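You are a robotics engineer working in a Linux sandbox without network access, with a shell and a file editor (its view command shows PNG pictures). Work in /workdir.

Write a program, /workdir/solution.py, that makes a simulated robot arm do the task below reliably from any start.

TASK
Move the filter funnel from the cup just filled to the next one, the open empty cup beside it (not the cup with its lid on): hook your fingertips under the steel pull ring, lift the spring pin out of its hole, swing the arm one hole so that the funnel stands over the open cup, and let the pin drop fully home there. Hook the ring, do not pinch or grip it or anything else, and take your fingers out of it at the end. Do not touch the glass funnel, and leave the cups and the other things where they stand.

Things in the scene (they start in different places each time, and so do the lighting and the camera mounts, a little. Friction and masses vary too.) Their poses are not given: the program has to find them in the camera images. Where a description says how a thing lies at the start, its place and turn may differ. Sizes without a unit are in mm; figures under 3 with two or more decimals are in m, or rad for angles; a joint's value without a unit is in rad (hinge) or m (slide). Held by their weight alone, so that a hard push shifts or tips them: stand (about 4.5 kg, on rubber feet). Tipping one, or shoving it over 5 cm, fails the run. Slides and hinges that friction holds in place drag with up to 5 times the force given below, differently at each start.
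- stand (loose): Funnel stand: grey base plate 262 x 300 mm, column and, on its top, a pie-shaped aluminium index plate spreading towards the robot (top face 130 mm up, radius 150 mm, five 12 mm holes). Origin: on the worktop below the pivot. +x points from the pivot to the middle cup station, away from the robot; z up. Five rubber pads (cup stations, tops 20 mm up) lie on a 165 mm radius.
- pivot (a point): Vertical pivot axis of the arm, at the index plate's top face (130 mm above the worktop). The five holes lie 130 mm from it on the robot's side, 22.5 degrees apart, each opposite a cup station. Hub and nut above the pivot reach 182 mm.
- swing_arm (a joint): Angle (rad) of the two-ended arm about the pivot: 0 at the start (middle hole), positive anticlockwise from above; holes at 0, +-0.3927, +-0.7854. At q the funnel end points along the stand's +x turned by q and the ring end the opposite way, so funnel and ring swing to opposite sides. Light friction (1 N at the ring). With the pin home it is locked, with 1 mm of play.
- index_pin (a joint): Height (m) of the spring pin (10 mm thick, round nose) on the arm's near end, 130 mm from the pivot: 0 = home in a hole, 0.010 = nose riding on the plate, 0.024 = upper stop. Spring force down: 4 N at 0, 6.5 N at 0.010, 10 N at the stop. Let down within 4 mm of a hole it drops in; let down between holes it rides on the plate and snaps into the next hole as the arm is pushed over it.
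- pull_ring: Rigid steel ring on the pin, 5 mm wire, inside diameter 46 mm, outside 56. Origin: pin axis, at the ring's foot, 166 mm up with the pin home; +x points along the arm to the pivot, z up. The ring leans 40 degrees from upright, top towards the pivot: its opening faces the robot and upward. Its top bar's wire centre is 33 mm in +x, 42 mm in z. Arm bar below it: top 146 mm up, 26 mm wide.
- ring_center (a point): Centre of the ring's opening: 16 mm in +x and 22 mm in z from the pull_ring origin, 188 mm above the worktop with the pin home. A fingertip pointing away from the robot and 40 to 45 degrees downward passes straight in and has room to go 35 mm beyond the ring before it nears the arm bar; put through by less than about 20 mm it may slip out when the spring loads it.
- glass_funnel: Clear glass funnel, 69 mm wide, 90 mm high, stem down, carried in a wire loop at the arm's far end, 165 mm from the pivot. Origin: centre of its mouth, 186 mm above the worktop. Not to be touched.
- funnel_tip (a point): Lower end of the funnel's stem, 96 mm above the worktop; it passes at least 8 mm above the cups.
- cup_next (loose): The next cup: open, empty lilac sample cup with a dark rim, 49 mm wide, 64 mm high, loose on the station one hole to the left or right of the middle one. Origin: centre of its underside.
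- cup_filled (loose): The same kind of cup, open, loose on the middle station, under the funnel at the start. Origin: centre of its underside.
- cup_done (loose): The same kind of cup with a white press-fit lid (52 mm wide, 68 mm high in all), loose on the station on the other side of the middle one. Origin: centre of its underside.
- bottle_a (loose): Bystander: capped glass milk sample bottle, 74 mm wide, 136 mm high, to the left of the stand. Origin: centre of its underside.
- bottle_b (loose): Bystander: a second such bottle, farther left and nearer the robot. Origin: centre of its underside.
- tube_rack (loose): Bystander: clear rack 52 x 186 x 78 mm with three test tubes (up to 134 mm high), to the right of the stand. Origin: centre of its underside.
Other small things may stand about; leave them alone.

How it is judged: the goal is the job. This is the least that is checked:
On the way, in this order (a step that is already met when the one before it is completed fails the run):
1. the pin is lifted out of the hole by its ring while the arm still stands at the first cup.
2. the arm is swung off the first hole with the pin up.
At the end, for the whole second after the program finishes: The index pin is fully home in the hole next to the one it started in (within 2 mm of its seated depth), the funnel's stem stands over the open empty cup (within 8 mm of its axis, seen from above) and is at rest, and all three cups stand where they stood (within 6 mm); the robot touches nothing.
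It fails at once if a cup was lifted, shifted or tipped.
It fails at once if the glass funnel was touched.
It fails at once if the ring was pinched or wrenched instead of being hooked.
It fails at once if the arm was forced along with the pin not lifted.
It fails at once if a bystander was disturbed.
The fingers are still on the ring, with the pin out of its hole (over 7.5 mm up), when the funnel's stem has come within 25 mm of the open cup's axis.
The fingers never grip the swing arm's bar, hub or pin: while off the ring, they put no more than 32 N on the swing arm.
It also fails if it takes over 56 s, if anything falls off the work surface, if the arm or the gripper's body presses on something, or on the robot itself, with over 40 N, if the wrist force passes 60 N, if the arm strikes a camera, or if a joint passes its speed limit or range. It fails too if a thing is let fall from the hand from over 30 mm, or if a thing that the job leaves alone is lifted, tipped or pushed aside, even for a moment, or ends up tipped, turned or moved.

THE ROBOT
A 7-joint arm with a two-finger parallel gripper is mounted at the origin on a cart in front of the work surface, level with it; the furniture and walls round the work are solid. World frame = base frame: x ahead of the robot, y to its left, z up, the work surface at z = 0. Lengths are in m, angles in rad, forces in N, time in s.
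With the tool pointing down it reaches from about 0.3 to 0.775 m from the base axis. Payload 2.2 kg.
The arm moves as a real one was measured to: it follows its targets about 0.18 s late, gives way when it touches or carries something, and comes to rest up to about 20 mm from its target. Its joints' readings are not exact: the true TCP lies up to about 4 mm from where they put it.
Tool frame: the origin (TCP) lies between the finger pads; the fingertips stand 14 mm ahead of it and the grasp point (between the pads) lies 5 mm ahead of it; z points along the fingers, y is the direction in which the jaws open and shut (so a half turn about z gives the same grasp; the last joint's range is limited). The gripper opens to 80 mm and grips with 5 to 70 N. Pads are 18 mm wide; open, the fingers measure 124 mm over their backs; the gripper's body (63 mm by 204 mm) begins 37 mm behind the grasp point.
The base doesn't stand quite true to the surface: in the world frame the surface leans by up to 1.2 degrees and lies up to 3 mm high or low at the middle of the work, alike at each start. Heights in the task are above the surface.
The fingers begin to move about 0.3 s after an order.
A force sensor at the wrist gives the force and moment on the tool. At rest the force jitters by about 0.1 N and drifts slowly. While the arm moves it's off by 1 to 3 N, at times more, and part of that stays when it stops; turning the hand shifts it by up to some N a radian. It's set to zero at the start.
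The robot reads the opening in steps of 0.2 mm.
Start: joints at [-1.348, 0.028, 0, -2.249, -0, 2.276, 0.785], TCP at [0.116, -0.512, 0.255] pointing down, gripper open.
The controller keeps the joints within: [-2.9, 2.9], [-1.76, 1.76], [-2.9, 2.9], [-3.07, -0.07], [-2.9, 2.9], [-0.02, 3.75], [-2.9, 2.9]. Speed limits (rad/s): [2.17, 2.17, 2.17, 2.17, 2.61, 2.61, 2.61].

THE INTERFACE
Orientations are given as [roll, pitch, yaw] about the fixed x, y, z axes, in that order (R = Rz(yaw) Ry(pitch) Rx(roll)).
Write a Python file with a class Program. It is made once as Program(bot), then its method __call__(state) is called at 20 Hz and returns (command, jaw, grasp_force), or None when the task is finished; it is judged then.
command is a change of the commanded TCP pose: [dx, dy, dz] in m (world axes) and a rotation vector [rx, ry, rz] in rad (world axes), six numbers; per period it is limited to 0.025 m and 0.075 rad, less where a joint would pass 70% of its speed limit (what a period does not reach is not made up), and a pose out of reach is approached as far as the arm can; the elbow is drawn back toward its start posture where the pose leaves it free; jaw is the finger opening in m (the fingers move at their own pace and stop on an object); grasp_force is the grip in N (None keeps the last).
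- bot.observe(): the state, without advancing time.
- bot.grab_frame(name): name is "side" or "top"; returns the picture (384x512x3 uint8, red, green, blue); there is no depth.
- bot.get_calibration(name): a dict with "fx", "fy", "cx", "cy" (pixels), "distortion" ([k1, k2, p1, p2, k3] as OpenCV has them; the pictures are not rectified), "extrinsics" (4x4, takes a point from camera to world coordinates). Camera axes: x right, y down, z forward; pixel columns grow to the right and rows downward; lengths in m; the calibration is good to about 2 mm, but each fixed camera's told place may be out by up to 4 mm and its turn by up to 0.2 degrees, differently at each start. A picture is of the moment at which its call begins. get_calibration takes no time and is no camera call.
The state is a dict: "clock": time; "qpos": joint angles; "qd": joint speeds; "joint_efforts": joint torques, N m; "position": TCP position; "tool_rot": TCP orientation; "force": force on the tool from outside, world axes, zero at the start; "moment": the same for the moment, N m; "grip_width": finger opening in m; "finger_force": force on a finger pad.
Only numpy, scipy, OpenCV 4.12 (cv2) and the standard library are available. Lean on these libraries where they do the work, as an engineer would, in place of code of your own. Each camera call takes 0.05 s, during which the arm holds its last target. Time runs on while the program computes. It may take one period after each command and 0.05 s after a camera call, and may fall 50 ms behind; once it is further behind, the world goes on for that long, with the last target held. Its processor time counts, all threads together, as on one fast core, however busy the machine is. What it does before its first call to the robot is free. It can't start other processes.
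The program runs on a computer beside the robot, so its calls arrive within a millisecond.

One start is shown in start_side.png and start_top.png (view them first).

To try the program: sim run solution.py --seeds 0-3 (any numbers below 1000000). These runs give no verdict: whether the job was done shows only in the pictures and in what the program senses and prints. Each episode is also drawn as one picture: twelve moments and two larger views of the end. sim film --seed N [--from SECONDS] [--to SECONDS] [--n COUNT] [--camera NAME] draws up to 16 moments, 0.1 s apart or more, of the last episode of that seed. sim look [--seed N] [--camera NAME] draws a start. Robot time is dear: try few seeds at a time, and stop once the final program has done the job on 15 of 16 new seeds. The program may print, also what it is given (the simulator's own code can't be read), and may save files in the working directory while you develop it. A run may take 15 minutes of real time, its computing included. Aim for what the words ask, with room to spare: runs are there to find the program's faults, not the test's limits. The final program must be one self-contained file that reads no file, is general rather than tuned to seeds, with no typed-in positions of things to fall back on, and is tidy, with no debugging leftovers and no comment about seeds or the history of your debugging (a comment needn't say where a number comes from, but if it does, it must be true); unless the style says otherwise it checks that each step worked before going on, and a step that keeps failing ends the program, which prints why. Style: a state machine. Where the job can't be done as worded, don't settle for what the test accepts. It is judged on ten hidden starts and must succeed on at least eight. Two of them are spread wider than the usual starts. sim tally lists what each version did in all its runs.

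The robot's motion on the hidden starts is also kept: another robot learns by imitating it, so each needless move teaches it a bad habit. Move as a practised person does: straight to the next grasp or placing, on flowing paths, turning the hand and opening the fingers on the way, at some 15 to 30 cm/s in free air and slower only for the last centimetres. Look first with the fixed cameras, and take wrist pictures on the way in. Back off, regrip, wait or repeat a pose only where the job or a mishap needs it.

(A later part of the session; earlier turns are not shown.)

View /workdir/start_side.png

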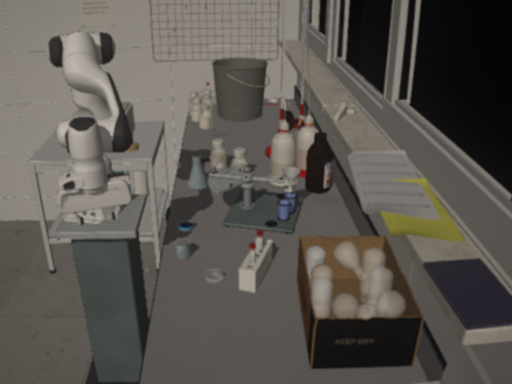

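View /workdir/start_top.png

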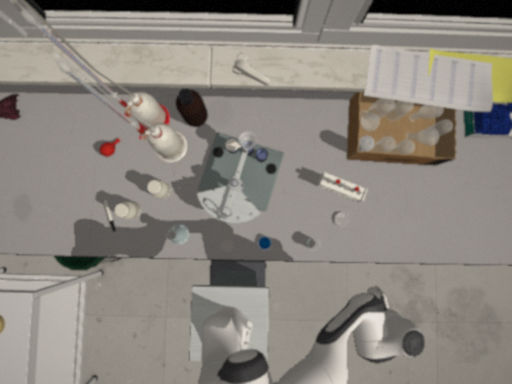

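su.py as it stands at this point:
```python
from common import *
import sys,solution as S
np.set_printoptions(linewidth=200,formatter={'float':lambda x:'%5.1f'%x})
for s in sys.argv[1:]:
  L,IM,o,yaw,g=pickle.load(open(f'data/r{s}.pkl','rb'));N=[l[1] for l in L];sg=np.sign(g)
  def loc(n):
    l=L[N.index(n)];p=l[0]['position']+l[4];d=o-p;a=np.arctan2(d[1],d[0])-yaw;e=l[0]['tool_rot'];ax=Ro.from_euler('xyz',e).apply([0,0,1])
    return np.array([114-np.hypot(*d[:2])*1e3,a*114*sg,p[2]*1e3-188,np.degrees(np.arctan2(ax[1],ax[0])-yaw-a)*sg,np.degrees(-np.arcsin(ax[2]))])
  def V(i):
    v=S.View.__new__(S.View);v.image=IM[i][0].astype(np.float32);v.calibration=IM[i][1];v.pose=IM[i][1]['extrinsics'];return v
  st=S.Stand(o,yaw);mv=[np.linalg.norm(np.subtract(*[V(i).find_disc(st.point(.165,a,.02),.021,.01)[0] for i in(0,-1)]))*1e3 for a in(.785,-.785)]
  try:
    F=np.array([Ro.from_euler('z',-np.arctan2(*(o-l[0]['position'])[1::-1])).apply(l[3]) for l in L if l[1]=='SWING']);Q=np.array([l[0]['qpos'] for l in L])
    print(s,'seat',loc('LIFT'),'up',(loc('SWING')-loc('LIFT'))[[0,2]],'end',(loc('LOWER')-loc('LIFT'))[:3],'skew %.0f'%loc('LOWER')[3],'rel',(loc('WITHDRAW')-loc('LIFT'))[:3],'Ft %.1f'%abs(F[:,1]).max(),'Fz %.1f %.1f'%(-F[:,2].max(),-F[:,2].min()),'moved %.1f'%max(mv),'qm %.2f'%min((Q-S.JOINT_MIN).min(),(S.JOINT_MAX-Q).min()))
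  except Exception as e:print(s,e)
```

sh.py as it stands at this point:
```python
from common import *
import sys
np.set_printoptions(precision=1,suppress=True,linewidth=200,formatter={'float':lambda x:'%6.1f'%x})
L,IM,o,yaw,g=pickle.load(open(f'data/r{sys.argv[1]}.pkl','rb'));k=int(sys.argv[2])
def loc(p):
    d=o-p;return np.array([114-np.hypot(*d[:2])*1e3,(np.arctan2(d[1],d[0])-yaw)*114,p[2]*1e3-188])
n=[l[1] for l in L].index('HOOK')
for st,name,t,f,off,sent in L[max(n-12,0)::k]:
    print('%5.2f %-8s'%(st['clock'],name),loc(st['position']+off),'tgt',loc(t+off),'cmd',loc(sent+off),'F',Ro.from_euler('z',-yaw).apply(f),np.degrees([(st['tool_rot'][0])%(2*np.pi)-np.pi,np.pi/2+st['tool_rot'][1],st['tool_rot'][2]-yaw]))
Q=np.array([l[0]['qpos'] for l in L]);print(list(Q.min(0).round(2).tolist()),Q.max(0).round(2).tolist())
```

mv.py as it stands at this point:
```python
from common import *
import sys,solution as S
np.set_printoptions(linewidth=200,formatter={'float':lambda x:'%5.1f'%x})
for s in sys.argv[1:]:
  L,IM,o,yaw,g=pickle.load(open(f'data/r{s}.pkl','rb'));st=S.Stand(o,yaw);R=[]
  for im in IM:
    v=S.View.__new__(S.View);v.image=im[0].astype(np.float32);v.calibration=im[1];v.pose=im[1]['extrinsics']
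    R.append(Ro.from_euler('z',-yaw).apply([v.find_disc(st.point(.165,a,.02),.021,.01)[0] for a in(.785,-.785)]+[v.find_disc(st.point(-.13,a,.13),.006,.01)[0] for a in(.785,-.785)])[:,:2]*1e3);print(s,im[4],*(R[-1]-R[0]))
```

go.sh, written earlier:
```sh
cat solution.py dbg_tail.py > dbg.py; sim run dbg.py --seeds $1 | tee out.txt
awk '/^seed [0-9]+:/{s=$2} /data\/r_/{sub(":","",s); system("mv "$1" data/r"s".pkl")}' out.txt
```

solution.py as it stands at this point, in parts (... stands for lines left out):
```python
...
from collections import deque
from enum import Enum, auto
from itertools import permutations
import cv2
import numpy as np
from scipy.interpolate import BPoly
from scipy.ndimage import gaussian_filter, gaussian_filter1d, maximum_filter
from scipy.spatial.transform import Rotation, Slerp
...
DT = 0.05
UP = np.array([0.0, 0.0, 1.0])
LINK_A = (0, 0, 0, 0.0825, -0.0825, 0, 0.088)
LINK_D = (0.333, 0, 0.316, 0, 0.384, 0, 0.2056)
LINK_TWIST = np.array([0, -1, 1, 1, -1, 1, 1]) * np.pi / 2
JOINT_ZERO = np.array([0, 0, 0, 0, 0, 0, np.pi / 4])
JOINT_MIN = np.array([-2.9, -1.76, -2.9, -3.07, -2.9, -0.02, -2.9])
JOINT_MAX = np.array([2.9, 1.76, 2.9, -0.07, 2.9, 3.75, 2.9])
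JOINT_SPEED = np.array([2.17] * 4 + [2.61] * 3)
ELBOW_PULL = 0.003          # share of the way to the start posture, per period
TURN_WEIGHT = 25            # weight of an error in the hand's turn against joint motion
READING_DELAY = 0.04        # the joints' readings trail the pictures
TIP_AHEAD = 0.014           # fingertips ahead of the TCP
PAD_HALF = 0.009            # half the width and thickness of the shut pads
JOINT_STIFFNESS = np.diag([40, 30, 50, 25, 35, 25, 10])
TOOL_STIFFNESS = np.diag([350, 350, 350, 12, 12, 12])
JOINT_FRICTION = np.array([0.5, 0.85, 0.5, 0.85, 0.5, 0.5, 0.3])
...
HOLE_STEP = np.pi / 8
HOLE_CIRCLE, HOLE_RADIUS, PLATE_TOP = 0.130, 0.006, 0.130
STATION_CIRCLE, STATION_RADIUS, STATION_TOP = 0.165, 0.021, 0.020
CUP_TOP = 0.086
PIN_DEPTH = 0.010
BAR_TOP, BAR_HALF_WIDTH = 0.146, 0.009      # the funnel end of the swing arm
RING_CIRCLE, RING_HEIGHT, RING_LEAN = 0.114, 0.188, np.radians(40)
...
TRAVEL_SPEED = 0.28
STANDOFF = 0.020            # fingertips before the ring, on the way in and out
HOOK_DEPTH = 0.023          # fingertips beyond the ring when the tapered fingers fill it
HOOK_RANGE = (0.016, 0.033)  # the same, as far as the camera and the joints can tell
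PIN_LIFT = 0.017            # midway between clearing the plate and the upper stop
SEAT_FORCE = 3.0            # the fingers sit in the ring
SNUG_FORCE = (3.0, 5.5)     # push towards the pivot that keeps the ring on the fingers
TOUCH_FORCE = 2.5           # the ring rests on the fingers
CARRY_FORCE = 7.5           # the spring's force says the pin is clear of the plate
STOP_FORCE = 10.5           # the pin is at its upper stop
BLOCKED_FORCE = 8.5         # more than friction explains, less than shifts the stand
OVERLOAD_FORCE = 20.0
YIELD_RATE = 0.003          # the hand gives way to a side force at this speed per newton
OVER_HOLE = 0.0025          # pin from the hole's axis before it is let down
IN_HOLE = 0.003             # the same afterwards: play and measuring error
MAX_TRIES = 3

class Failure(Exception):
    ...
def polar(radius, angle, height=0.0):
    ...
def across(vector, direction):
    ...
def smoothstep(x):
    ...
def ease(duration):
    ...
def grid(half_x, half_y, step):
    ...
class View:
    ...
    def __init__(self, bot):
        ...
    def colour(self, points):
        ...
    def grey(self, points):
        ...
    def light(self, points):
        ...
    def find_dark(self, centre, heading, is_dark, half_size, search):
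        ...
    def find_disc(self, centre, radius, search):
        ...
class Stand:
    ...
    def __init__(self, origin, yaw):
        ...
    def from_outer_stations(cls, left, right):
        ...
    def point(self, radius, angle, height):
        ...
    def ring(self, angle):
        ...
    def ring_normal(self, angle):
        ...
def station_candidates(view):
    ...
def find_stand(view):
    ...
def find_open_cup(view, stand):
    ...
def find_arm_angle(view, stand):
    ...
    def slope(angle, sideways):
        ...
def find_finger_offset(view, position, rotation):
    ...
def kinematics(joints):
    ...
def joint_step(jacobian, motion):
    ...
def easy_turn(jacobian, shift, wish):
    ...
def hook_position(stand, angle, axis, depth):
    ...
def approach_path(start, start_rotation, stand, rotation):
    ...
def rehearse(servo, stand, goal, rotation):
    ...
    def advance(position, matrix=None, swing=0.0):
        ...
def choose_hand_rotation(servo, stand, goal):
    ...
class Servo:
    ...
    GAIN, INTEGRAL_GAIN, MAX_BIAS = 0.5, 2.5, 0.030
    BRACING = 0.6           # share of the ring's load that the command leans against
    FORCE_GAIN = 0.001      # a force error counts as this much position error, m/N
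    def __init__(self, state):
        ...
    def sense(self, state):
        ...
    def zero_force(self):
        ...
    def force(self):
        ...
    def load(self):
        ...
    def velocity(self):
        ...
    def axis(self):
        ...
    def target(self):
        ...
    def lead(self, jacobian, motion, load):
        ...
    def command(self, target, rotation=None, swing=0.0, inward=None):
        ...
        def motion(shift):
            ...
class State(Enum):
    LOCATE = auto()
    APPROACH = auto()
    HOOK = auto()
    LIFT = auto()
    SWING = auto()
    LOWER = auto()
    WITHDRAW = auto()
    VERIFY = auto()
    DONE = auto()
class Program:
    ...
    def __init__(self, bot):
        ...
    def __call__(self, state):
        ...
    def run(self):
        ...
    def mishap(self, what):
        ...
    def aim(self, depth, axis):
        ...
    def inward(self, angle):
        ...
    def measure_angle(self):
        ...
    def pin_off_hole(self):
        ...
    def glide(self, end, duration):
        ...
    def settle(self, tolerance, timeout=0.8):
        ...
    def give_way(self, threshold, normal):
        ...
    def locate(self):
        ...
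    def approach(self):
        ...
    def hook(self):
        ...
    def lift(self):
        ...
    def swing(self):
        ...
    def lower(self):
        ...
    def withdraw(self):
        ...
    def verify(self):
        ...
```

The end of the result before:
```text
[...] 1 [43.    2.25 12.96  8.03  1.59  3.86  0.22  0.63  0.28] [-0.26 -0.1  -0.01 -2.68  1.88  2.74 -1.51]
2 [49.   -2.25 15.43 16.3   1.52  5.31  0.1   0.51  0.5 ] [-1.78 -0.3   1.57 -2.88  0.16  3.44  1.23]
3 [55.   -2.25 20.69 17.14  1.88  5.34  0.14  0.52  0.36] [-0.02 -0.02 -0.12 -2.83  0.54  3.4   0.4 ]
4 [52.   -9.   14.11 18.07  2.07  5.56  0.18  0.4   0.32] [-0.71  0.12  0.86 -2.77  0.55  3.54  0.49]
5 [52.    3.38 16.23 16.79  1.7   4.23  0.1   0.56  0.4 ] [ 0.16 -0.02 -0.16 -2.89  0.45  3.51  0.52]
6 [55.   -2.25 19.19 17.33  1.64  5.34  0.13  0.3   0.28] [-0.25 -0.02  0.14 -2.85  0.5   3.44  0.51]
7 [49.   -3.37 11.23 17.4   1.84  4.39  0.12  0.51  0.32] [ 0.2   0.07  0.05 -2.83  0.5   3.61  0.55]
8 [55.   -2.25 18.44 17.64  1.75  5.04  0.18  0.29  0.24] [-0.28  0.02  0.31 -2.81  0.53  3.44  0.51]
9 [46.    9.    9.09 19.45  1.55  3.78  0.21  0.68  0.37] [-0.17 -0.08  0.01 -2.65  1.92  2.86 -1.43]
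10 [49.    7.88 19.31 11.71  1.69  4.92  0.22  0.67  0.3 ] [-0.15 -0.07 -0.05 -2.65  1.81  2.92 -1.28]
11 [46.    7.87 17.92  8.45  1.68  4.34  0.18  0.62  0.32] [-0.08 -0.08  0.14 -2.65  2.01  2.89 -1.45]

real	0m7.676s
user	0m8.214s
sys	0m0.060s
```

```bash
cd /workdir; sed -i 's/BLOCKED_FORCE = 8.5 /BLOCKED_FORCE = 10.0/' solution.py; bash go.sh 0-2; python3 su.py 0 1 2;python3 sh.py 1 2 | sed -n 12,70p
```

```text
seed 0: ran (10.1 s, 0.2 s of it while the program computed)
  peaks (forces smoothed over 0.04 s; joint_speed as a share of its limit): {'wrist_N': 8.96, 'joint_speed': 0.32}
  printed:
    finger [-3.1 -0.9  0. ] 0.91
    SWING arm mm 49.3 off goal -1.8
    VERIFY arm mm 50.2 off goal -0.9
    Done: the funnel stands over the open cup and the pin is home.
    [('APPROACH', 0.0), ('HOOK', 2.9), ('LIFT', 4.2), ('SWING', 5.7), ('LOWER', 7.2), ('WITHDRAW', 7.8), ('VERIFY', 8.7), ('DONE', 8.8)]
    data/r_1b2c3e26.pkl drop 11.7
seed 1: ran (9.75 s, 0.2 s of it while the program computed)
  peaks (forces smoothed over 0.04 s; joint_speed as a share of its limit): {'wrist_N': 9.5, 'joint_speed': 0.66}
  printed:
    finger [-3.   5.4  0. ] 0.91
    SWING arm mm 49.0 off goal -2.0
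    VERIFY arm mm 50.3 off goal -0.7
    Done: the funnel stands over the open cup and the pin is home.
    [('APPROACH', 0.0), ('HOOK', 2.9), ('LIFT', 4.0), ('SWING', 5.4), ('LOWER', 6.8), ('WITHDRAW', 7.5), ('VERIFY', 8.3), ('DONE', 8.4)]
    data/r_1b4e467e.pkl drop 17.7
seed 2: ran (13.57 s, 0.28 s of it while the program computed)
  peaks (forces smoothed over 0.04 s; joint_speed as a share of its limit): {'wrist_N': 16.16, 'joint_speed': 0.55}
  printed:
    finger [-1.  -1.8  0. ] 0.92
    SWING: the arm is held back or the ring has left the fingers.
    SWING arm mm 5.9 off goal -45.2
    VERIFY arm mm 16.4 off goal -34.7
    VERIFY: the pin is not home in the next hole; trying again.
    finger [ 0.7 -0.7  0. ] 0.97
    LIFT: the pin did not come up with the fingers.
    VERIFY arm mm 16.0 off goal -35.1
    VERIFY: the pin is not home in the next hole; trying again.
    finger [ 0.7 -0.7  0. ] 0.97
    LIFT: the pin did not come up with the fingers.
    VERIFY arm mm 16.1 off goal -34.9
    Stopped in VERIFY: the pin is not home in the next hole, 3 times.
    [('APPROACH', 0.0), ('HOOK', 3.0), ('LIFT', 4.2), ('SWING', 5.5), ('LOWER', 6.3), ('WITHDRAW', 6.6), ('VERIFY', 7.4), ('HOOK', 7.4), ('LIFT', 8.5), ('WITHDRAW', 8.6), ('VERIFY', 9.5), ('HOOK', 9.6), ('LIFT', 10.7), ('WITHDRAW', 11.3), ('VERIFY', 12.2)]
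    data/r_1a64cdd8.pkl drop 0.0
seed 0 drawn, picture: /workdir/pics/film_26_0.png
seed 1 drawn, picture: /workdir/pics/film_26_1.png
seed 2 drawn, picture: /workdir/pics/film_26_2.png
3 run
0 seat [  4.5  -0.3  -5.9   3.1  56.0] up [ -0.4  24.6] end [ -1.0  44.4  27.7] skew -20 rel [ -0.6  44.7  15.9] Ft 2.4 Fz 6.5 8.3 moved 0.5 qm 0.24
1 seat [  5.4  -0.7  -5.5  15.8  45.5] up [  1.3  22.4] end [  1.2  44.5  27.0] skew 10 rel [  2.1  44.2   9.3] Ft 3.5 Fz 7.6 9.5 moved 2.9 qm 0.23
2 seat [  4.0  -1.4  -2.8  15.1  51.7] up [ -1.7  24.1] end [ -2.9   9.4  22.2] skew 16 rel [ -3.7  16.8  22.7] Ft 9.8 Fz 6.1 8.0 moved 0.5 qm 0.09
 3.40 HOOK     [ -17.1    3.0   19.0] tgt [  -5.9    1.3    5.9] cmd [   3.6    3.0    3.6] F [  -0.2   -0.2    0.1] [   1.2   44.3   12.4]
 3.50 HOOK     [ -13.0    1.5   14.3] tgt [  -2.1    0.5    2.1] cmd [   7.6    2.9   -0.6] F [   0.2    0.4   -0.2] [   1.4   44.4   12.4]
 3.60 HOOK     [  -8.4   -0.1    8.9] tgt [   1.0   -0.2   -1.0] cmd [  10.5    3.1   -3.3] F [   0.5    0.5   -1.0] [   1.7   44.7   12.4]
 3.70 HOOK     [  -3.9   -0.8    3.6] tgt [   3.3   -0.8   -3.3] cmd [  12.5    2.9   -5.0] F [   0.5    0.3   -1.2] [   1.9   45.0   12.4]
 3.80 HOOK     [  -0.1   -0.7   -0.7] tgt [   5.0   -1.3   -5.0] cmd [  13.9    2.2   -6.1] F [   1.2    0.5   -0.7] [   2.1   45.3   12.3]
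 3.90 HOOK     [   2.8   -0.3   -3.8] tgt [   6.3   -1.6   -6.3] cmd [  14.9    1.3   -6.8] F [   0.5    0.4   -0.7] [   2.2   45.5   12.3]
 4.00 HOOK     [   4.8   -0.2   -5.5] tgt [   7.3   -1.9   -7.3] cmd [  15.8    0.5   -7.7] F [  -1.3    0.9    1.2] [   2.2   45.6   12.3]
 4.10 LIFT     [   5.5   -1.1   -5.5] tgt [   5.4   -0.7   -1.5] cmd [   3.5    0.7    1.7] F [  -3.5    1.0    2.3] [   2.2   45.5   12.3]
 4.20 LIFT     [   5.3   -0.6   -5.5] tgt [   5.4   -0.7    2.5] cmd [   4.8    0.6    5.9] F [  -2.2    1.7    1.5] [   2.2   45.5   12.2]
 4.30 LIFT     [   5.2   -0.4   -4.9] tgt [   5.4   -0.7    6.5] cmd [   6.2    1.1   13.3] F [  -1.2    2.0   -0.7] [   2.1   45.4   12.2]
 4.40 LIFT     [   5.5   -0.4   -3.9] tgt [   5.4   -0.7    9.7] cmd [   7.0    1.0   20.1] F [  -1.3    1.7   -1.7] [   2.0   45.3   12.3]
 4.50 LIFT     [   6.3    0.0   -1.0] tgt [   5.4   -0.7   11.5] cmd [   7.7    0.6   24.7] F [  -1.4    1.6   -2.6] [   1.6   45.1   12.9]
 4.60 LIFT     [   5.9   -0.1    1.8] tgt [   5.4   -0.7   12.7] cmd [   9.1    0.5   30.2] F [  -1.3    1.3   -4.9] [   1.4   45.1   13.2]
 4.70 LIFT     [   6.5   -0.5    6.2] tgt [   5.4   -0.7   13.9] cmd [   9.1    0.5   31.1] F [  -1.5    1.3   -4.4] [   1.3   44.9   13.4]
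 4.80 LIFT     [   6.5   -0.6    9.9] tgt [   5.4   -0.7   15.1] cmd [  10.1    0.5   33.1] F [  -1.2    1.2   -5.5] [   1.2   45.0   13.5]
 4.90 LIFT     [   6.5   -0.6   12.0] tgt [   5.4   -0.7   16.3] cmd [  11.0    0.1   34.7] F [  -0.9    0.9   -6.0] [   1.1   44.9   13.5]
 5.00 LIFT     [   6.6   -0.7   12.8] tgt [   5.4   -0.7   17.5] cmd [  11.3   -0.3   36.9] F [  -1.5    0.5   -6.5] [   1.1   45.0   13.4]
 5.10 LIFT     [   6.7   -0.7   13.2] tgt [   5.4   -0.7   18.7] cmd [  11.6    0.1   39.4] F [  -1.8    0.8   -6.8] [   1.2   45.1   13.4]
 5.20 LIFT     [   6.7   -0.7   13.9] tgt [   5.4   -0.7   19.9] cmd [  11.7    0.1   41.5] F [  -2.0    0.8   -6.8] [   1.2   45.2   13.4]
 5.30 LIFT     [   6.7   -0.7   15.3] tgt [   5.4   -0.7   21.1] cmd [  12.0    0.5   44.0] F [  -2.2    1.1   -7.3] [   1.2   45.2   13.4]
 5.40 SWING    [   6.7   -0.6   17.0] tgt [   6.7   -0.5   21.7] cmd [  19.9    2.8   42.4] F [  -2.2    0.8   -7.6] [   1.1   45.2   13.4]
 5.50 SWING    [   6.8   -0.7   18.7] tgt [   6.7    1.0   21.7] cmd [  19.8    6.6   42.3] F [  -2.6    0.8   -7.9] [   1.1   45.2   13.3]
 5.60 SWING    [   6.9   -0.6   19.0] tgt [   6.8    3.7   21.7] cmd [  19.2   12.6   42.6] F [  -2.9    1.5   -7.9] [   1.0   45.3   13.6]
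 5.70 SWING    [   6.6    0.6   19.0] tgt [   6.8    7.3   21.7] cmd [  20.3   18.8   42.8] F [  -2.7    2.5   -8.5] [   0.5   45.5   14.4]
 5.80 SWING    [   6.5    2.8   19.4] tgt [   6.8   11.7   21.7] cmd [  22.0   25.4   43.4] F [  -2.5    2.9   -8.4] [   0.1   45.7   15.8]
 5.90 SWING    [   6.4    5.7   20.0] tgt [   6.8   16.6   21.7] cmd [  21.6   31.4   44.1] F [  -2.9    2.8   -8.8] [  -0.1   45.6   17.5]
 6.00 SWING    [   6.3    9.7   21.3] tgt [   6.9   21.8   21.7] cmd [  21.0   37.3   43.8] F [  -3.6    2.4   -9.0] [  -0.4   45.3   19.6]
 6.10 SWING    [   6.1   14.6   22.7] tgt [   6.9   26.9   21.7] cmd [  20.3   43.0   42.7] F [  -2.7    2.3   -8.9] [  -0.6   45.0   21.7]
 6.20 SWING    [   5.9   19.6   23.2] tgt [   6.9   31.8   21.7] cmd [  19.8   49.2   42.6] F [  -3.1    2.6   -9.3] [  -0.5   44.8   23.7]
 6.30 SWING    [   5.9   24.4   23.1] tgt [   6.9   36.2   21.7] cmd [  19.2   54.2   42.3] F [  -3.3    2.4   -9.0] [  -0.4   44.6   25.5]
 6.40 SWING    [   6.0   29.7   22.9] tgt [   6.9   39.8   21.7] cmd [  18.9   57.8   42.1] F [  -3.8    2.0   -9.0] [  -0.2   44.6   27.3]
 6.50 SWING    [   6.3   34.9   22.7] tgt [   7.0   42.5   21.7] cmd [  18.9   59.2   42.1] F [  -3.3    1.2   -9.2] [   0.0   44.5   28.8]
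 6.60 SWING    [   6.4   39.3   22.4] tgt [   7.0   44.0   21.7] cmd [  18.5   60.6   41.9] F [  -3.6    1.5   -8.9] [  -0.0   44.5   30.4]
 6.70 SWING    [   6.6   42.6   21.8] tgt [   7.0   44.2   21.7] cmd [  18.6   59.0   41.7] F [  -4.1    0.4   -8.6] [  -0.1   44.4   31.6]
 6.85 LOWER    [   6.7   45.3   21.0] tgt [   7.0   43.5   17.2] cmd [  19.9   57.7   37.3] F [  -3.8    0.8   -8.7] [  -0.3   44.4   32.6]
 6.95 LOWER    [   6.7   45.4   20.3] tgt [   7.0   42.9   12.7] cmd [  20.6   56.5   32.9] F [  -3.9    0.6   -8.4] [  -0.4   44.5   32.9]
 7.05 LOWER    [   6.5   45.3   19.0] tgt [   7.0   42.5    8.2] cmd [  21.5   54.0   27.3] F [  -2.6   -0.1   -8.1] [  -0.5   44.6   33.1]
 7.15 LOWER    [   6.3   45.2   16.6] tgt [   7.0   42.2    3.7] cmd [  22.0   52.3   20.5] F [  -2.5   -0.1   -7.3] [  -0.6   44.7   33.4]
 7.25 LOWER    [   6.6   44.5   13.2] tgt [   7.0   42.0   -0.1] cmd [  22.3   50.5   14.7] F [  -2.7   -0.6   -6.7] [  -0.5   44.9   33.7]
 7.35 LOWER    [   7.2   43.4    9.0] tgt [   7.0   42.1   -2.6] cmd [  22.0   48.9    9.5] F [  -3.4   -1.9   -5.4] [  -0.5   44.8   33.8]
 7.45 LOWER    [   7.1   43.4    5.1] tgt [   7.0   42.3   -4.3] cmd [  21.5   48.1    5.1] F [  -3.4   -1.8   -3.8] [  -0.6   44.7   33.8]
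 7.55 WITHDRAW [   8.1   43.4    3.3] tgt [   3.0   42.6   -2.1] cmd [   6.3   40.5    7.8] F [  -4.8   -1.0    0.5] [  -0.8   44.5   34.0]
 7.65 WITHDRAW [   7.7   43.7    3.0] tgt [  -1.4   43.1    1.3] cmd [   2.1   40.5    9.6] F [  -4.7    0.3    1.4] [  -1.2   44.4   34.3]
 7.75 WITHDRAW [   6.5   43.6    2.5] tgt [  -6.2   43.9    5.7] cmd [  -3.3   41.3   12.8] F [  -1.2    0.7    0.5] [  -1.1   44.2   34.3]
 7.85 WITHDRAW [   4.3   44.4    2.1] tgt [ -11.2   44.7   10.5] cmd [ -10.1   41.8   18.4] F [  -0.3    0.7   -0.2] [  -1.0   44.1   34.2]
 7.95 WITHDRAW [   1.3   46.1    3.5] tgt [ -16.0   45.5   15.3] cmd [ -16.9   41.7   24.3] F [   0.3    0.3   -0.5] [  -1.1   43.9   33.9]
 8.05 WITHDRAW [  -3.5   47.4    7.0] tgt [ -20.2   46.1   19.4] cmd [ -22.4   41.5   29.2] F [  -0.2    0.7   -0.8] [  -1.5   43.7   34.2]
 8.15 WITHDRAW [  -9.6   48.1   12.4] tgt [ -23.1   46.5   22.4] cmd [ -25.8   41.2   32.0] F [  -0.1    0.2   -0.3] [  -2.2   43.6   34.9]
 8.25 WITHDRAW [ -15.7   48.0   18.3] tgt [ -24.2   46.7   23.5] cmd [ -26.9   41.1   32.2] F [  -0.7    0.8   -0.7] [  -3.0   43.4   35.7]
 8.35 VERIFY   [ -20.5   47.4   23.0] tgt [ -24.2   46.7   23.5] cmd [ -26.7   41.3   30.9] F [  -1.0    0.2   -0.0] [  -3.6   43.2   36.2]
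[-1.35, -0.43, -0.21, -2.84, -0.0, 2.28, -1.52] [-0.11, 0.03, 0.08, -2.25, 1.89, 2.83, 0.79]
```

```bash
cd /workdir; python3 sh.py 2 2 | sed -n 17,92p; python3 sh.py 0 2 | sed -n 17,60p; python3 mv.py 2
```

```text
 4.08 HOOK     [   2.3    1.0   -1.5] tgt [   5.7    1.6   -6.8] cmd [  11.2   -5.9   -4.7] F [   0.2   -0.2    0.0] [  -1.6   51.8  -12.0]
 4.17 LIFT     [   4.0    1.4   -2.8] tgt [   4.0    1.4   -0.8] cmd [   1.3   -4.5   -4.5] F [  -4.4   -1.4    5.3] [  -1.4   51.8  -12.2]
 4.28 LIFT     [   4.7    1.9   -3.5] tgt [   4.0    1.4    3.2] cmd [  -0.4   -3.9   -2.6] F [  -6.7   -0.8    7.0] [  -1.2   51.5  -12.2]
 4.38 LIFT     [   3.8    2.1   -2.8] tgt [   4.0    1.4    7.2] cmd [   3.7   -4.7    3.5] F [  -1.9   -1.1    2.7] [  -1.1   51.4  -12.3]
 4.47 LIFT     [   2.9    1.4   -1.1] tgt [   4.0    1.4   10.9] cmd [   6.7   -3.9   11.6] F [  -0.5   -0.5   -0.6] [  -1.0   51.2  -12.3]
 4.58 LIFT     [   3.0    0.8    2.6] tgt [   4.0    1.4   13.3] cmd [   8.2   -3.9   16.1] F [  -1.4   -0.8   -2.9] [  -0.8   51.0  -12.4]
 4.67 LIFT     [   3.0    1.2    7.4] tgt [   4.0    1.4   14.7] cmd [   8.7   -5.3   17.5] F [  -1.4   -1.8   -3.0] [  -0.6   50.8  -12.6]
 4.78 LIFT     [   3.0    1.1   10.8] tgt [   4.0    1.4   15.9] cmd [  10.8   -4.5   20.3] F [  -0.8   -1.3   -5.0] [  -0.5   50.8  -12.8]
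 4.88 LIFT     [   2.8    0.7   12.3] tgt [   4.0    1.4   17.1] cmd [  11.5   -4.0   22.7] F [  -1.1   -1.2   -5.7] [  -0.5   50.9  -12.8]
 4.97 LIFT     [   2.7    1.1   13.4] tgt [   4.0    1.4   18.3] cmd [  11.7   -3.9   25.0] F [  -2.5   -1.2   -6.0] [  -0.5   51.0  -12.7]
 5.08 LIFT     [   2.2    1.3   14.4] tgt [   4.0    1.4   19.5] cmd [  12.5   -3.2   27.7] F [  -2.5   -0.8   -6.6] [  -0.5   51.1  -12.7]
 5.17 LIFT     [   2.3    1.3   16.1] tgt [   4.0    1.4   20.7] cmd [  12.9   -3.3   29.7] F [  -2.5   -1.0   -6.8] [  -0.4   51.1  -12.8]
 5.28 LIFT     [   2.3    1.4   17.8] tgt [   4.0    1.4   21.9] cmd [  13.1   -2.9   31.7] F [  -2.8   -0.9   -6.9] [  -0.3   51.0  -12.8]
 5.38 LIFT     [   2.2    1.4   19.3] tgt [   4.0    1.4   23.1] cmd [  13.7   -2.7   33.4] F [  -3.0   -0.7   -7.3] [  -0.3   51.0  -12.8]
 5.47 LIFT     [   2.2    1.4   20.6] tgt [   4.0    1.4   24.3] cmd [  14.2   -2.7   34.9] F [  -3.0   -0.7   -7.5] [  -0.2   51.0  -12.8]
 5.58 SWING    [   2.3    1.5   21.7] tgt [   2.3    0.7   24.3] cmd [  13.4   -6.3   35.4] F [  -3.4   -0.8   -7.7] [  -0.2   51.0  -12.8]
 5.67 SWING    [   2.2    1.5   22.7] tgt [   2.3   -1.4   24.3] cmd [  17.1  -11.8   37.4] F [  -2.6   -1.1   -8.0] [  -0.2   51.1  -12.9]
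 5.78 SWING    [   1.8    0.8   22.5] tgt [   2.3   -4.6   24.4] cmd [  17.5  -16.9   38.2] F [  -1.4   -1.9   -7.3] [  -0.1   51.2  -12.9]
 5.88 SWING    [   1.7   -0.0   21.7] tgt [   2.4   -8.6   24.5] cmd [  16.9  -23.1   39.3] F [  -2.2   -2.7   -7.0] [   0.2   51.5  -13.6]
 5.97 SWING    [   1.4   -1.5   19.7] tgt [   2.4  -13.3   24.9] cmd [  15.6  -31.7   41.5] F [  -5.6   -3.9   -6.6] [   0.7   52.2  -15.0]
 6.08 SWING    [   1.0   -2.6   18.3] tgt [   2.5  -18.3   25.2] cmd [  14.4  -42.5   44.2] F [  -5.6   -5.6   -6.3] [   1.1   52.9  -17.0]
 6.17 SWING    [   0.9   -5.6   18.2] tgt [   2.6  -23.5   25.7] cmd [  12.4  -53.2   47.1] F [  -6.8   -7.2   -6.5] [   1.2   53.3  -19.2]
 6.28 LOWER    [   1.1   -8.0   19.3] tgt [   0.9   -5.0   16.3] cmd [   8.6  -32.9   31.8] F [  -8.9  -10.5   -5.2] [   0.8   53.5  -21.7]
 6.42 LOWER    [   0.2  -14.8   20.9] tgt [   0.9   -2.9   11.8] cmd [  14.1  -25.2   28.8] F [  -2.3   -5.4   -6.8] [   0.5   52.8  -23.6]
 6.53 LOWER    [  -0.3  -15.9   20.2] tgt [   0.8   -1.3    7.3] cmd [  13.2  -16.7   20.1] F [  -1.5   -5.1   -4.2] [   0.5   52.4  -24.1]
 6.62 WITHDRAW [   1.0  -15.0   19.1] tgt [  -5.6   -4.9   10.9] cmd [   1.5   -5.5   20.9] F [  -5.6   -1.9    0.1] [   0.6   52.1  -24.4]
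 6.72 WITHDRAW [   2.3  -11.4   18.2] tgt [  -9.9   -6.9   13.7] cmd [  -3.6   -6.0   20.0] F [  -4.2    1.1   -0.6] [   0.8   51.6  -24.4]
 6.83 WITHDRAW [   0.8   -8.5   18.1] tgt [ -12.8   -8.3   16.6] cmd [  -8.0   -7.8   20.5] F [   0.8    1.5   -1.2] [   1.0   51.3  -24.4]
 6.92 WITHDRAW [  -0.7   -8.1   18.9] tgt [ -15.2   -9.2   19.4] cmd [ -14.0   -9.4   22.7] F [   1.7    1.2   -0.5] [   1.3   51.0  -24.5]
 7.03 WITHDRAW [  -4.0   -8.4   19.3] tgt [ -17.3   -9.9   22.0] cmd [ -18.0  -10.3   25.5] F [   0.7   -0.3   -0.4] [   1.5   51.1  -24.7]
 7.12 WITHDRAW [  -9.0   -9.7   20.1] tgt [ -19.0  -10.4   24.1] cmd [ -19.9  -10.5   28.1] F [   0.7   -0.4   -0.4] [   1.9   51.2  -24.7]
 7.22 WITHDRAW [ -13.9  -11.6   21.5] tgt [ -20.2  -10.8   25.7] cmd [ -20.5   -9.7   30.2] F [   0.1   -0.2   -0.3] [   2.2   51.2  -24.6]
 7.33 WITHDRAW [ -17.2  -12.6   23.6] tgt [ -20.6  -10.9   26.3] cmd [ -20.6   -8.9   30.9] F [  -0.1   -0.5   -0.0] [   2.5   51.0  -24.5]
 7.42 HOOK     [ -17.8  -13.9   25.8] tgt [ -19.5  -14.7   25.3] cmd [ -15.4  -14.6   29.6] F [   0.0    0.2   -0.1] [   2.6   50.7  -24.5]
 7.62 HOOK     [ -18.0  -12.2   27.6] tgt [ -18.0  -16.7   22.8] cmd [ -12.8  -19.4   25.1] F [   0.2   -0.2    0.0] [   2.7   50.5  -24.8]
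 7.72 HOOK     [ -18.4  -13.3   26.6] tgt [ -15.3  -17.1   19.3] cmd [ -10.3  -20.2   20.7] F [   0.0   -0.2   -0.1] [   2.6   50.5  -24.7]
 7.83 HOOK     [ -18.6  -16.0   23.3] tgt [ -12.0  -16.7   15.0] cmd [  -6.5  -19.9   17.4] F [  -0.3    0.3    0.1] [   2.5   50.7  -24.6]
 7.92 HOOK     [ -17.4  -17.4   19.3] tgt [  -8.6  -16.2   10.8] cmd [  -2.6  -19.1   14.1] F [   0.2    0.0   -0.0] [   2.1   50.9  -24.5]
 8.03 HOOK     [ -14.4  -16.7   16.0] tgt [  -5.2  -15.5    6.5] cmd [   1.0  -18.8    9.9] F [   0.0    0.0    0.1] [   1.7   51.1  -24.5]
 8.12 HOOK     [ -10.4  -15.2   13.3] tgt [  -1.8  -14.8    2.3] cmd [   4.0  -19.0    5.0] F [  -0.1    0.3    0.7] [   1.2   51.1  -24.4]
 8.22 HOOK     [  -6.3  -13.7   10.1] tgt [   0.9  -14.2   -1.1] cmd [   6.2  -19.5    0.9] F [   0.2   -0.3    0.0] [   0.9   51.1  -24.4]
 8.32 HOOK     [  -2.9  -12.8    5.9] tgt [   2.9  -13.7   -3.6] cmd [   8.0  -19.7   -1.9] F [   0.2   -0.2   -0.2] [   0.6   51.1  -24.3]
 8.43 HOOK     [  -0.3  -12.5    1.8] tgt [   4.4  -13.3   -5.5] cmd [   9.5  -19.7   -3.9] F [   0.6   -0.1   -0.3] [   0.4   51.2  -24.2]
 8.53 LIFT     [   1.8  -12.8   -1.3] tgt [   1.8  -12.8    0.7] cmd [   1.1  -15.2   -0.2] F [  -1.8   -0.1    2.9] [   0.4   51.3  -24.2]
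 8.62 WITHDRAW [   2.7  -13.2   -2.2] tgt [   1.4  -12.8    1.3] cmd [   2.8  -14.5   -0.3] F [ -12.1   -0.2   10.6] [   0.7   51.2  -24.2]
 8.72 WITHDRAW [   1.5  -12.6   -1.1] tgt [  -0.4  -13.5    1.7] cmd [   0.8  -15.7    1.4] F [  -2.2   -0.3    2.3] [   0.8   51.1  -24.3]
 8.82 WITHDRAW [   1.4  -12.7   -0.8] tgt [  -3.5  -14.6    4.8] cmd [  -2.5  -15.9    7.3] F [   0.1   -0.2    0.9] [   0.9   51.1  -24.3]
 8.93 WITHDRAW [   1.9  -12.6    1.3] tgt [  -7.4  -15.7    9.4] cmd [  -7.2  -16.6   11.7] F [   0.2   -0.3   -1.2] [   1.0   50.9  -24.3]
 9.03 WITHDRAW [   1.5  -13.3    7.1] tgt [ -11.7  -16.8   14.7] cmd [ -13.3  -17.9   14.3] F [   0.6   -0.6   -0.5] [   1.5   50.5  -24.4]
 9.12 WITHDRAW [  -1.9  -15.3   12.2] tgt [ -15.6  -17.7   19.7] cmd [ -18.4  -18.4   17.5] F [   0.8   -0.6   -0.1] [   1.9   50.3  -24.5]
 9.22 WITHDRAW [  -7.7  -18.1   15.1] tgt [ -18.8  -18.4   23.7] cmd [ -21.4  -17.9   21.8] F [   0.8   -0.0   -0.8] [   2.3   50.5  -24.6]
 9.32 WITHDRAW [ -13.9  -20.1   17.0] tgt [ -20.7  -18.8   26.0] cmd [ -22.3  -17.1   25.7] F [   0.5    0.2   -0.5] [   2.7   50.7  -24.6]
 9.43 WITHDRAW [ -18.4  -20.5   19.5] tgt [ -20.9  -18.9   26.4] cmd [ -21.9  -16.7   27.6] F [  -0.0    0.3    0.1] [   3.0   50.8  -24.7]
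 9.53 VERIFY   [ -20.4  -20.0   22.3] tgt [ -20.9  -18.9   26.4] cmd [ -22.1  -16.8   28.5] F [   0.2   -0.2   -0.3] [   3.3   50.8  -24.8]
 9.72 HOOK     [ -20.1  -18.4   25.9] tgt [ -19.3  -18.0   24.2] cmd [ -16.9  -19.3   22.9] F [   0.1   -0.0    0.1] [   3.4   50.8  -24.9]
 9.82 HOOK     [ -20.0  -18.3   25.9] tgt [ -17.0  -17.4   21.2] cmd [ -12.9  -20.6   20.7] F [   0.1   -0.0    0.2] [   3.4   50.8  -24.9]
 9.93 HOOK     [ -20.7  -18.3   22.9] tgt [ -13.7  -16.8   17.2] cmd [  -9.1  -20.0   18.1] F [  -0.3   -0.0   -0.3] [   3.1   51.0  -24.8]
10.03 HOOK     [ -19.7  -18.0   19.1] tgt [ -10.3  -16.1   12.9] cmd [  -5.0  -19.3   15.3] F [   0.0    0.2    0.2] [   2.6   51.2  -24.7]
10.12 HOOK     [ -16.7  -16.7   16.4] tgt [  -6.9  -15.5    8.6] cmd [  -1.5  -19.3   11.4] F [   0.2   -0.1   -0.2] [   2.0   51.3  -24.6]
10.22 HOOK     [ -12.6  -15.1   14.2] tgt [  -3.5  -14.8    4.4] cmd [   1.5  -19.8    6.6] F [   0.2   -0.3    0.1] [   1.5   51.3  -24.5]
10.32 HOOK     [  -8.6  -14.0   11.3] tgt [  -0.4  -14.1    0.5] cmd [   4.3  -19.9    2.0] F [   0.6   -0.4   -0.2] [   1.2   51.3  -24.4]
10.43 HOOK     [  -5.2  -13.5    7.3] tgt [   2.0  -13.6   -2.5] cmd [   6.5  -19.8   -1.1] F [   0.1   -0.5    0.1] [   0.9   51.4  -24.3]
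10.53 HOOK     [  -2.3  -13.3    2.9] tgt [   3.7  -13.2   -4.7] cmd [   8.5  -19.5   -3.2] F [  -0.0   -0.2   -0.4] [   0.8   51.5  -24.2]
10.62 HOOK     [   0.2  -12.9   -0.7] tgt [   5.0  -12.8   -6.3] cmd [  10.0  -19.3   -4.8] F [  -0.4   -0.1    0.3] [   0.6   51.7  -24.2]
10.72 LIFT     [   2.1  -12.8   -2.5] tgt [   1.3  -12.8    2.2] cmd [  -4.1  -15.0   -2.2] F [  -7.2    0.6    7.3] [   0.7   51.6  -24.2]
10.82 LIFT     [   1.9  -12.5   -2.4] tgt [   1.3  -12.8    6.2] cmd [  -5.3  -16.0    0.5] F [  -8.0   -0.1    7.0] [   0.9   51.5  -24.2]
10.93 LIFT     [   0.1  -12.4   -1.1] tgt [   1.3  -12.8   10.2] cmd [   2.2  -16.7    9.7] F [   0.5   -1.1    0.6] [   1.1   51.4  -24.3]
11.03 LIFT     [  -0.7  -13.7    1.6] tgt [   1.3  -12.8   13.3] cmd [   3.3  -14.9   15.3] F [   0.1   -0.2   -0.3] [   1.4   51.2  -24.3]
11.12 LIFT     [   0.7  -14.0    7.4] tgt [   1.3  -12.8   15.2] cmd [   3.9  -13.9   16.0] F [   0.1    0.2    0.3] [   1.8   50.8  -24.5]
11.22 LIFT     [   2.1  -12.9   12.9] tgt [   1.3  -12.8   16.4] cmd [   5.0  -15.0   16.1] F [   0.2   -0.1    0.4] [   2.1   50.5  -24.8]
11.32 WITHDRAW [   2.8  -11.7   15.3] tgt [  -1.0  -13.7   14.3] cmd [  -0.5  -17.1   13.9] F [  -0.2   -0.1    0.3] [   2.1   50.3  -24.9]
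11.43 WITHDRAW [   2.8  -11.5   15.4] tgt [  -4.9  -15.0   12.5] cmd [  -5.7  -18.2   14.7] F [  -0.1   -0.4   -0.2] [   2.0   50.3  -24.8]
11.53 WITHDRAW [   1.8  -13.0   15.5] tgt [  -8.3  -15.9   13.4] cmd [  -8.9  -17.9   16.2] F [   0.4   -0.9   -0.5] [   2.0   50.4  -24.6]
11.62 WITHDRAW [  -0.9  -15.4   16.3] tgt [ -11.5  -16.7   15.9] cmd [ -12.6  -17.8   15.9] F [   0.5   -0.2   -0.6] [   2.1   50.5  -24.4]
11.72 WITHDRAW [  -4.5  -17.6   17.2] tgt [ -14.7  -17.3   18.9] cmd [ -16.3  -17.5   17.4] F [   0.3   -0.2    0.1] [   2.3   50.6  -24.4]
11.82 WITHDRAW [  -8.4  -18.6   17.3] tgt [ -17.5  -17.9   22.0] cmd [ -19.2  -17.2   20.6] F [   0.6   -0.1    0.2] [   2.5   50.7  -24.4]
 3.95 HOOK     [   2.4   -0.8   -3.5] tgt [   5.1    0.2   -7.4] cmd [  13.8   -1.6   -7.1] F [   0.1    0.3   -0.6] [  -0.8   56.0   -1.1]
 4.05 HOOK     [   3.9    0.1   -5.4] tgt [   6.0    0.2   -8.7] cmd [  14.6   -1.8   -8.4] F [  -1.3    0.5    0.7] [  -0.9   56.1   -1.2]
 4.15 LIFT     [   4.5    0.3   -5.9] tgt [   4.5    0.3   -3.9] cmd [   2.7    0.3   -0.8] F [  -2.6    0.9    2.2] [  -0.9   56.0   -1.3]
 4.25 LIFT     [   4.6    0.2   -5.9] tgt [   4.5    0.3    0.1] cmd [   3.1    0.5    2.2] F [  -2.9    0.9    2.0] [  -0.9   55.9   -1.3]
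 4.35 LIFT     [   4.6    0.5   -5.7] tgt [   4.5    0.3    4.1] cmd [   3.8    1.0    6.9] F [  -2.6    1.4    1.2] [  -0.9   55.9   -1.3]
 4.45 LIFT     [   4.4    0.3   -5.1] tgt [   4.5    0.3    7.8] cmd [   4.1    1.8   15.6] F [  -2.8    1.9   -0.8] [  -1.0   55.9   -1.3]
 4.55 LIFT     [   4.3    0.6   -3.9] tgt [   4.5    0.3   10.2] cmd [   5.6    1.0   23.2] F [  -2.0    1.5   -3.1] [  -1.0   55.7   -1.3]
 4.65 LIFT     [   4.4    1.0   -1.5] tgt [   4.5    0.3   11.6] cmd [   6.3    0.4   28.6] F [  -1.9    1.3   -4.3] [  -0.8   55.8   -1.4]
 4.75 LIFT     [   4.4    1.0    2.7] tgt [   4.5    0.3   12.8] cmd [   6.6   -0.7   31.8] F [  -2.4    0.6   -5.2] [  -0.5   55.9   -1.7]
 4.85 LIFT     [   4.2    0.7    7.1] tgt [   4.5    0.3   14.0] cmd [   7.4   -1.3   34.3] F [  -2.0    0.2   -6.5] [   0.1   56.1   -2.4]
 4.95 LIFT     [   4.0    0.7   10.5] tgt [   4.5    0.3   15.2] cmd [   7.4   -0.6   35.1] F [  -2.4    0.9   -6.7] [   0.4   56.2   -2.7]
 5.05 LIFT     [   3.9    0.5   13.1] tgt [   4.5    0.3   16.4] cmd [   7.6   -0.8   35.8] F [  -2.2    0.7   -6.6] [   0.6   56.2   -2.9]
 5.15 LIFT     [   3.9    0.4   14.3] tgt [   4.5    0.3   17.6] cmd [   7.8   -1.7   37.3] F [  -2.4   -0.0   -6.9] [   0.7   56.2   -3.0]
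 5.25 LIFT     [   4.0    0.4   14.9] tgt [   4.5    0.3   18.8] cmd [   8.0   -3.5   38.6] F [  -2.0   -1.3   -6.5] [   0.7   56.1   -3.0]
 5.35 LIFT     [   4.1    0.2   15.3] tgt [   4.5    0.3   20.0] cmd [   8.4   -3.3   41.0] F [  -2.1   -1.1   -6.9] [   0.8   56.1   -3.0]
 5.45 LIFT     [   4.1    0.2   15.9] tgt [   4.5    0.3   21.2] cmd [   8.4   -3.5   43.3] F [  -2.5   -1.4   -7.1] [   0.8   56.1   -3.0]
 5.55 LIFT     [   4.1    0.2   17.0] tgt [   4.5    0.3   22.4] cmd [   8.8   -3.3   45.4] F [  -2.2   -1.3   -7.3] [   0.9   56.1   -3.1]
 5.65 SWING    [   4.1    0.2   18.7] tgt [   4.1   -0.0   23.0] cmd [   8.4   -4.0   46.6] F [  -2.5   -1.3   -7.6] [   1.0   56.1   -3.1]
 5.75 SWING    [   4.1    0.2   20.4] tgt [   4.1   -1.5   23.0] cmd [   9.4   -7.3   46.2] F [  -1.9   -1.3   -8.0] [   1.2   56.2   -3.2]
 5.85 SWING    [   4.1   -0.0   21.7] tgt [   4.1   -4.1   23.0] cmd [  10.6  -11.4   44.9] F [  -2.3   -1.5   -8.3] [   1.2   56.2   -3.2]
 5.95 SWING    [   4.1   -1.2   21.9] tgt [   4.1   -7.8   23.0] cmd [  12.5  -16.2   42.2] F [  -2.3   -1.9   -8.2] [   1.2   56.1   -3.1]
 6.05 SWING    [   3.8   -3.5   21.8] tgt [   4.1  -12.2   23.0] cmd [  14.4  -20.3   42.0] F [  -1.3   -1.5   -7.9] [   1.5   56.2   -3.4]
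 6.15 SWING    [   2.8   -6.3   21.6] tgt [   4.1  -17.1   23.0] cmd [  17.7  -26.8   42.5] F [  -0.2   -1.7   -7.6] [   2.7   56.2   -5.3]
 6.25 SWING    [   2.1  -10.1   22.5] tgt [   4.1  -22.2   23.1] cmd [  20.1  -34.9   42.7] F [  -0.8   -2.1   -7.6] [   4.3   56.0   -8.1]
 6.35 SWING    [   2.1  -15.1   24.0] tgt [   4.1  -27.3   23.1] cmd [  19.9  -40.3   41.9] F [  -1.9   -1.7   -7.6] [   5.8   55.8  -10.7]
 6.45 SWING    [   2.5  -20.0   24.5] tgt [   4.1  -32.2   23.1] cmd [  19.7  -45.3   41.7] F [  -3.0   -0.8   -8.0] [   7.3   55.7  -13.2]
 6.55 SWING    [   2.8  -24.4   24.0] tgt [   4.1  -36.6   23.1] cmd [  19.0  -51.7   41.4] F [  -3.5   -1.2   -7.6] [   8.4   55.3  -15.2]
 6.65 SWING    [   3.0  -28.8   23.2] tgt [   4.1  -40.3   23.1] cmd [  18.6  -55.8   41.5] F [  -2.7   -1.0   -7.5] [   9.3   54.9  -17.0]
 6.75 SWING    [   3.2  -33.7   22.7] tgt [   4.1  -42.9   23.2] cmd [  18.4  -58.2   41.5] F [  -2.5   -0.5   -7.2] [  10.1   54.5  -18.6]
 6.85 SWING    [   3.3  -37.9   22.3] tgt [   4.1  -44.4   23.3] cmd [  18.2  -60.2   42.1] F [  -2.9   -0.5   -7.2] [  10.9   54.2  -20.2]
 6.95 SWING    [   3.4  -41.0   21.9] tgt [   4.1  -44.6   23.7] cmd [  17.8  -60.2   42.9] F [  -3.4   -0.3   -6.5] [  11.6   54.0  -21.6]
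 7.05 SWING    [   3.5  -43.3   21.7] tgt [   4.1  -44.6   23.9] cmd [  17.8  -59.6   45.0] F [  -3.1   -0.2   -7.0] [  12.0   53.9  -22.4]
 7.15 LOWER    [   3.5  -44.1   21.8] tgt [   4.2  -44.4   21.7] cmd [  19.0  -59.8   41.8] F [  -3.6    0.2   -7.0] [  12.2   53.9  -22.8]
 7.30 LOWER    [   3.6  -44.1   21.8] tgt [   4.2  -44.1   17.2] cmd [  20.0  -59.1   38.3] F [  -3.8    0.6   -7.5] [  12.3   53.9  -23.0]
 7.40 LOWER    [   3.6  -44.0   21.4] tgt [   4.2  -44.0   12.7] cmd [  20.5  -57.6   33.1] F [  -3.5    1.0   -6.7] [  12.4   53.9  -23.1]
 7.50 LOWER    [   3.6  -43.9   19.9] tgt [   4.2  -44.0    8.2] cmd [  21.2  -56.3   27.2] F [  -3.1    1.4   -6.4] [  12.4   54.1  -23.3]
 7.60 LOWER    [   3.7  -43.8   17.3] tgt [   4.2  -44.2    3.7] cmd [  21.1  -55.1   20.0] F [  -3.0    2.3   -5.4] [  12.3   54.2  -23.5]
 7.70 LOWER    [   3.8  -44.2   14.2] tgt [   4.1  -44.6   -0.2] cmd [  20.9  -54.6   13.2] F [  -3.6    2.7   -4.3] [  12.1   54.3  -23.6]
 7.80 WITHDRAW [   3.9  -44.4   10.0] tgt [   1.5  -44.0    0.2] cmd [   7.6  -48.4   13.4] F [  -3.5    2.8   -1.6] [  11.8   54.3  -23.6]
 7.90 WITHDRAW [   4.9  -45.0    8.6] tgt [  -2.8  -42.9    4.0] cmd [   1.9  -47.6   14.3] F [  -6.1    3.0    2.5] [  11.7   53.8  -23.7]
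 8.00 WITHDRAW [   3.9  -45.0    8.9] tgt [  -6.6  -41.8    8.1] cmd [  -1.5  -46.1   14.8] F [  -2.3    1.4    0.6] [  11.7   53.3  -23.9]
 8.10 WITHDRAW [   2.8  -45.0    8.9] tgt [ -10.1  -40.8   12.6] cmd [  -6.9  -44.3   18.6] F [   1.0    1.4   -0.7] [  11.6   53.1  -24.0]
 8.20 WITHDRAW [   1.8  -44.8    8.7] tgt [ -13.5  -39.9   17.1] cmd [ -13.3  -42.3   24.2] F [   1.4    1.3   -0.5] [  11.5   53.0  -24.0]
 8.30 WITHDRAW [  -0.1  -44.7    9.5] tgt [ -16.6  -39.1   21.2] cmd [ -19.2  -40.3   30.0] F [   2.0    1.4   -0.3] [  11.4   52.8  -23.8]
2 LOCATE [  0.0   0.0] [  0.0   0.0] [  0.0   0.0] [  0.0   0.0]
2 HOOK [  0.0   0.0] [  0.0   0.0] [ -0.2  -0.7] [  0.0   0.0]
2 SWING [  0.0   0.0] [  0.0   0.0] [  0.7  -1.3] [ -1.3   8.9]
2 VERIFY [  0.0   0.0] [  0.0   0.0] [ -0.2  -0.7] [  0.7  -0.2]
2 HOOK [  0.0   0.0] [  0.0   0.0] [ -0.2  -0.7] [  0.7  -0.2]
2 VERIFY [  0.0   0.0] [ -0.4  -0.2] [ -0.2  -0.7] [ -0.4  -0.2]
2 HOOK [  0.0   0.0] [  0.0   0.0] [ -0.2  -0.7] [  0.0   0.0]
2 VERIFY [  0.0   0.0] [ -0.4  -0.2] [ -0.2  -0.7] [  0.0   0.0]
```

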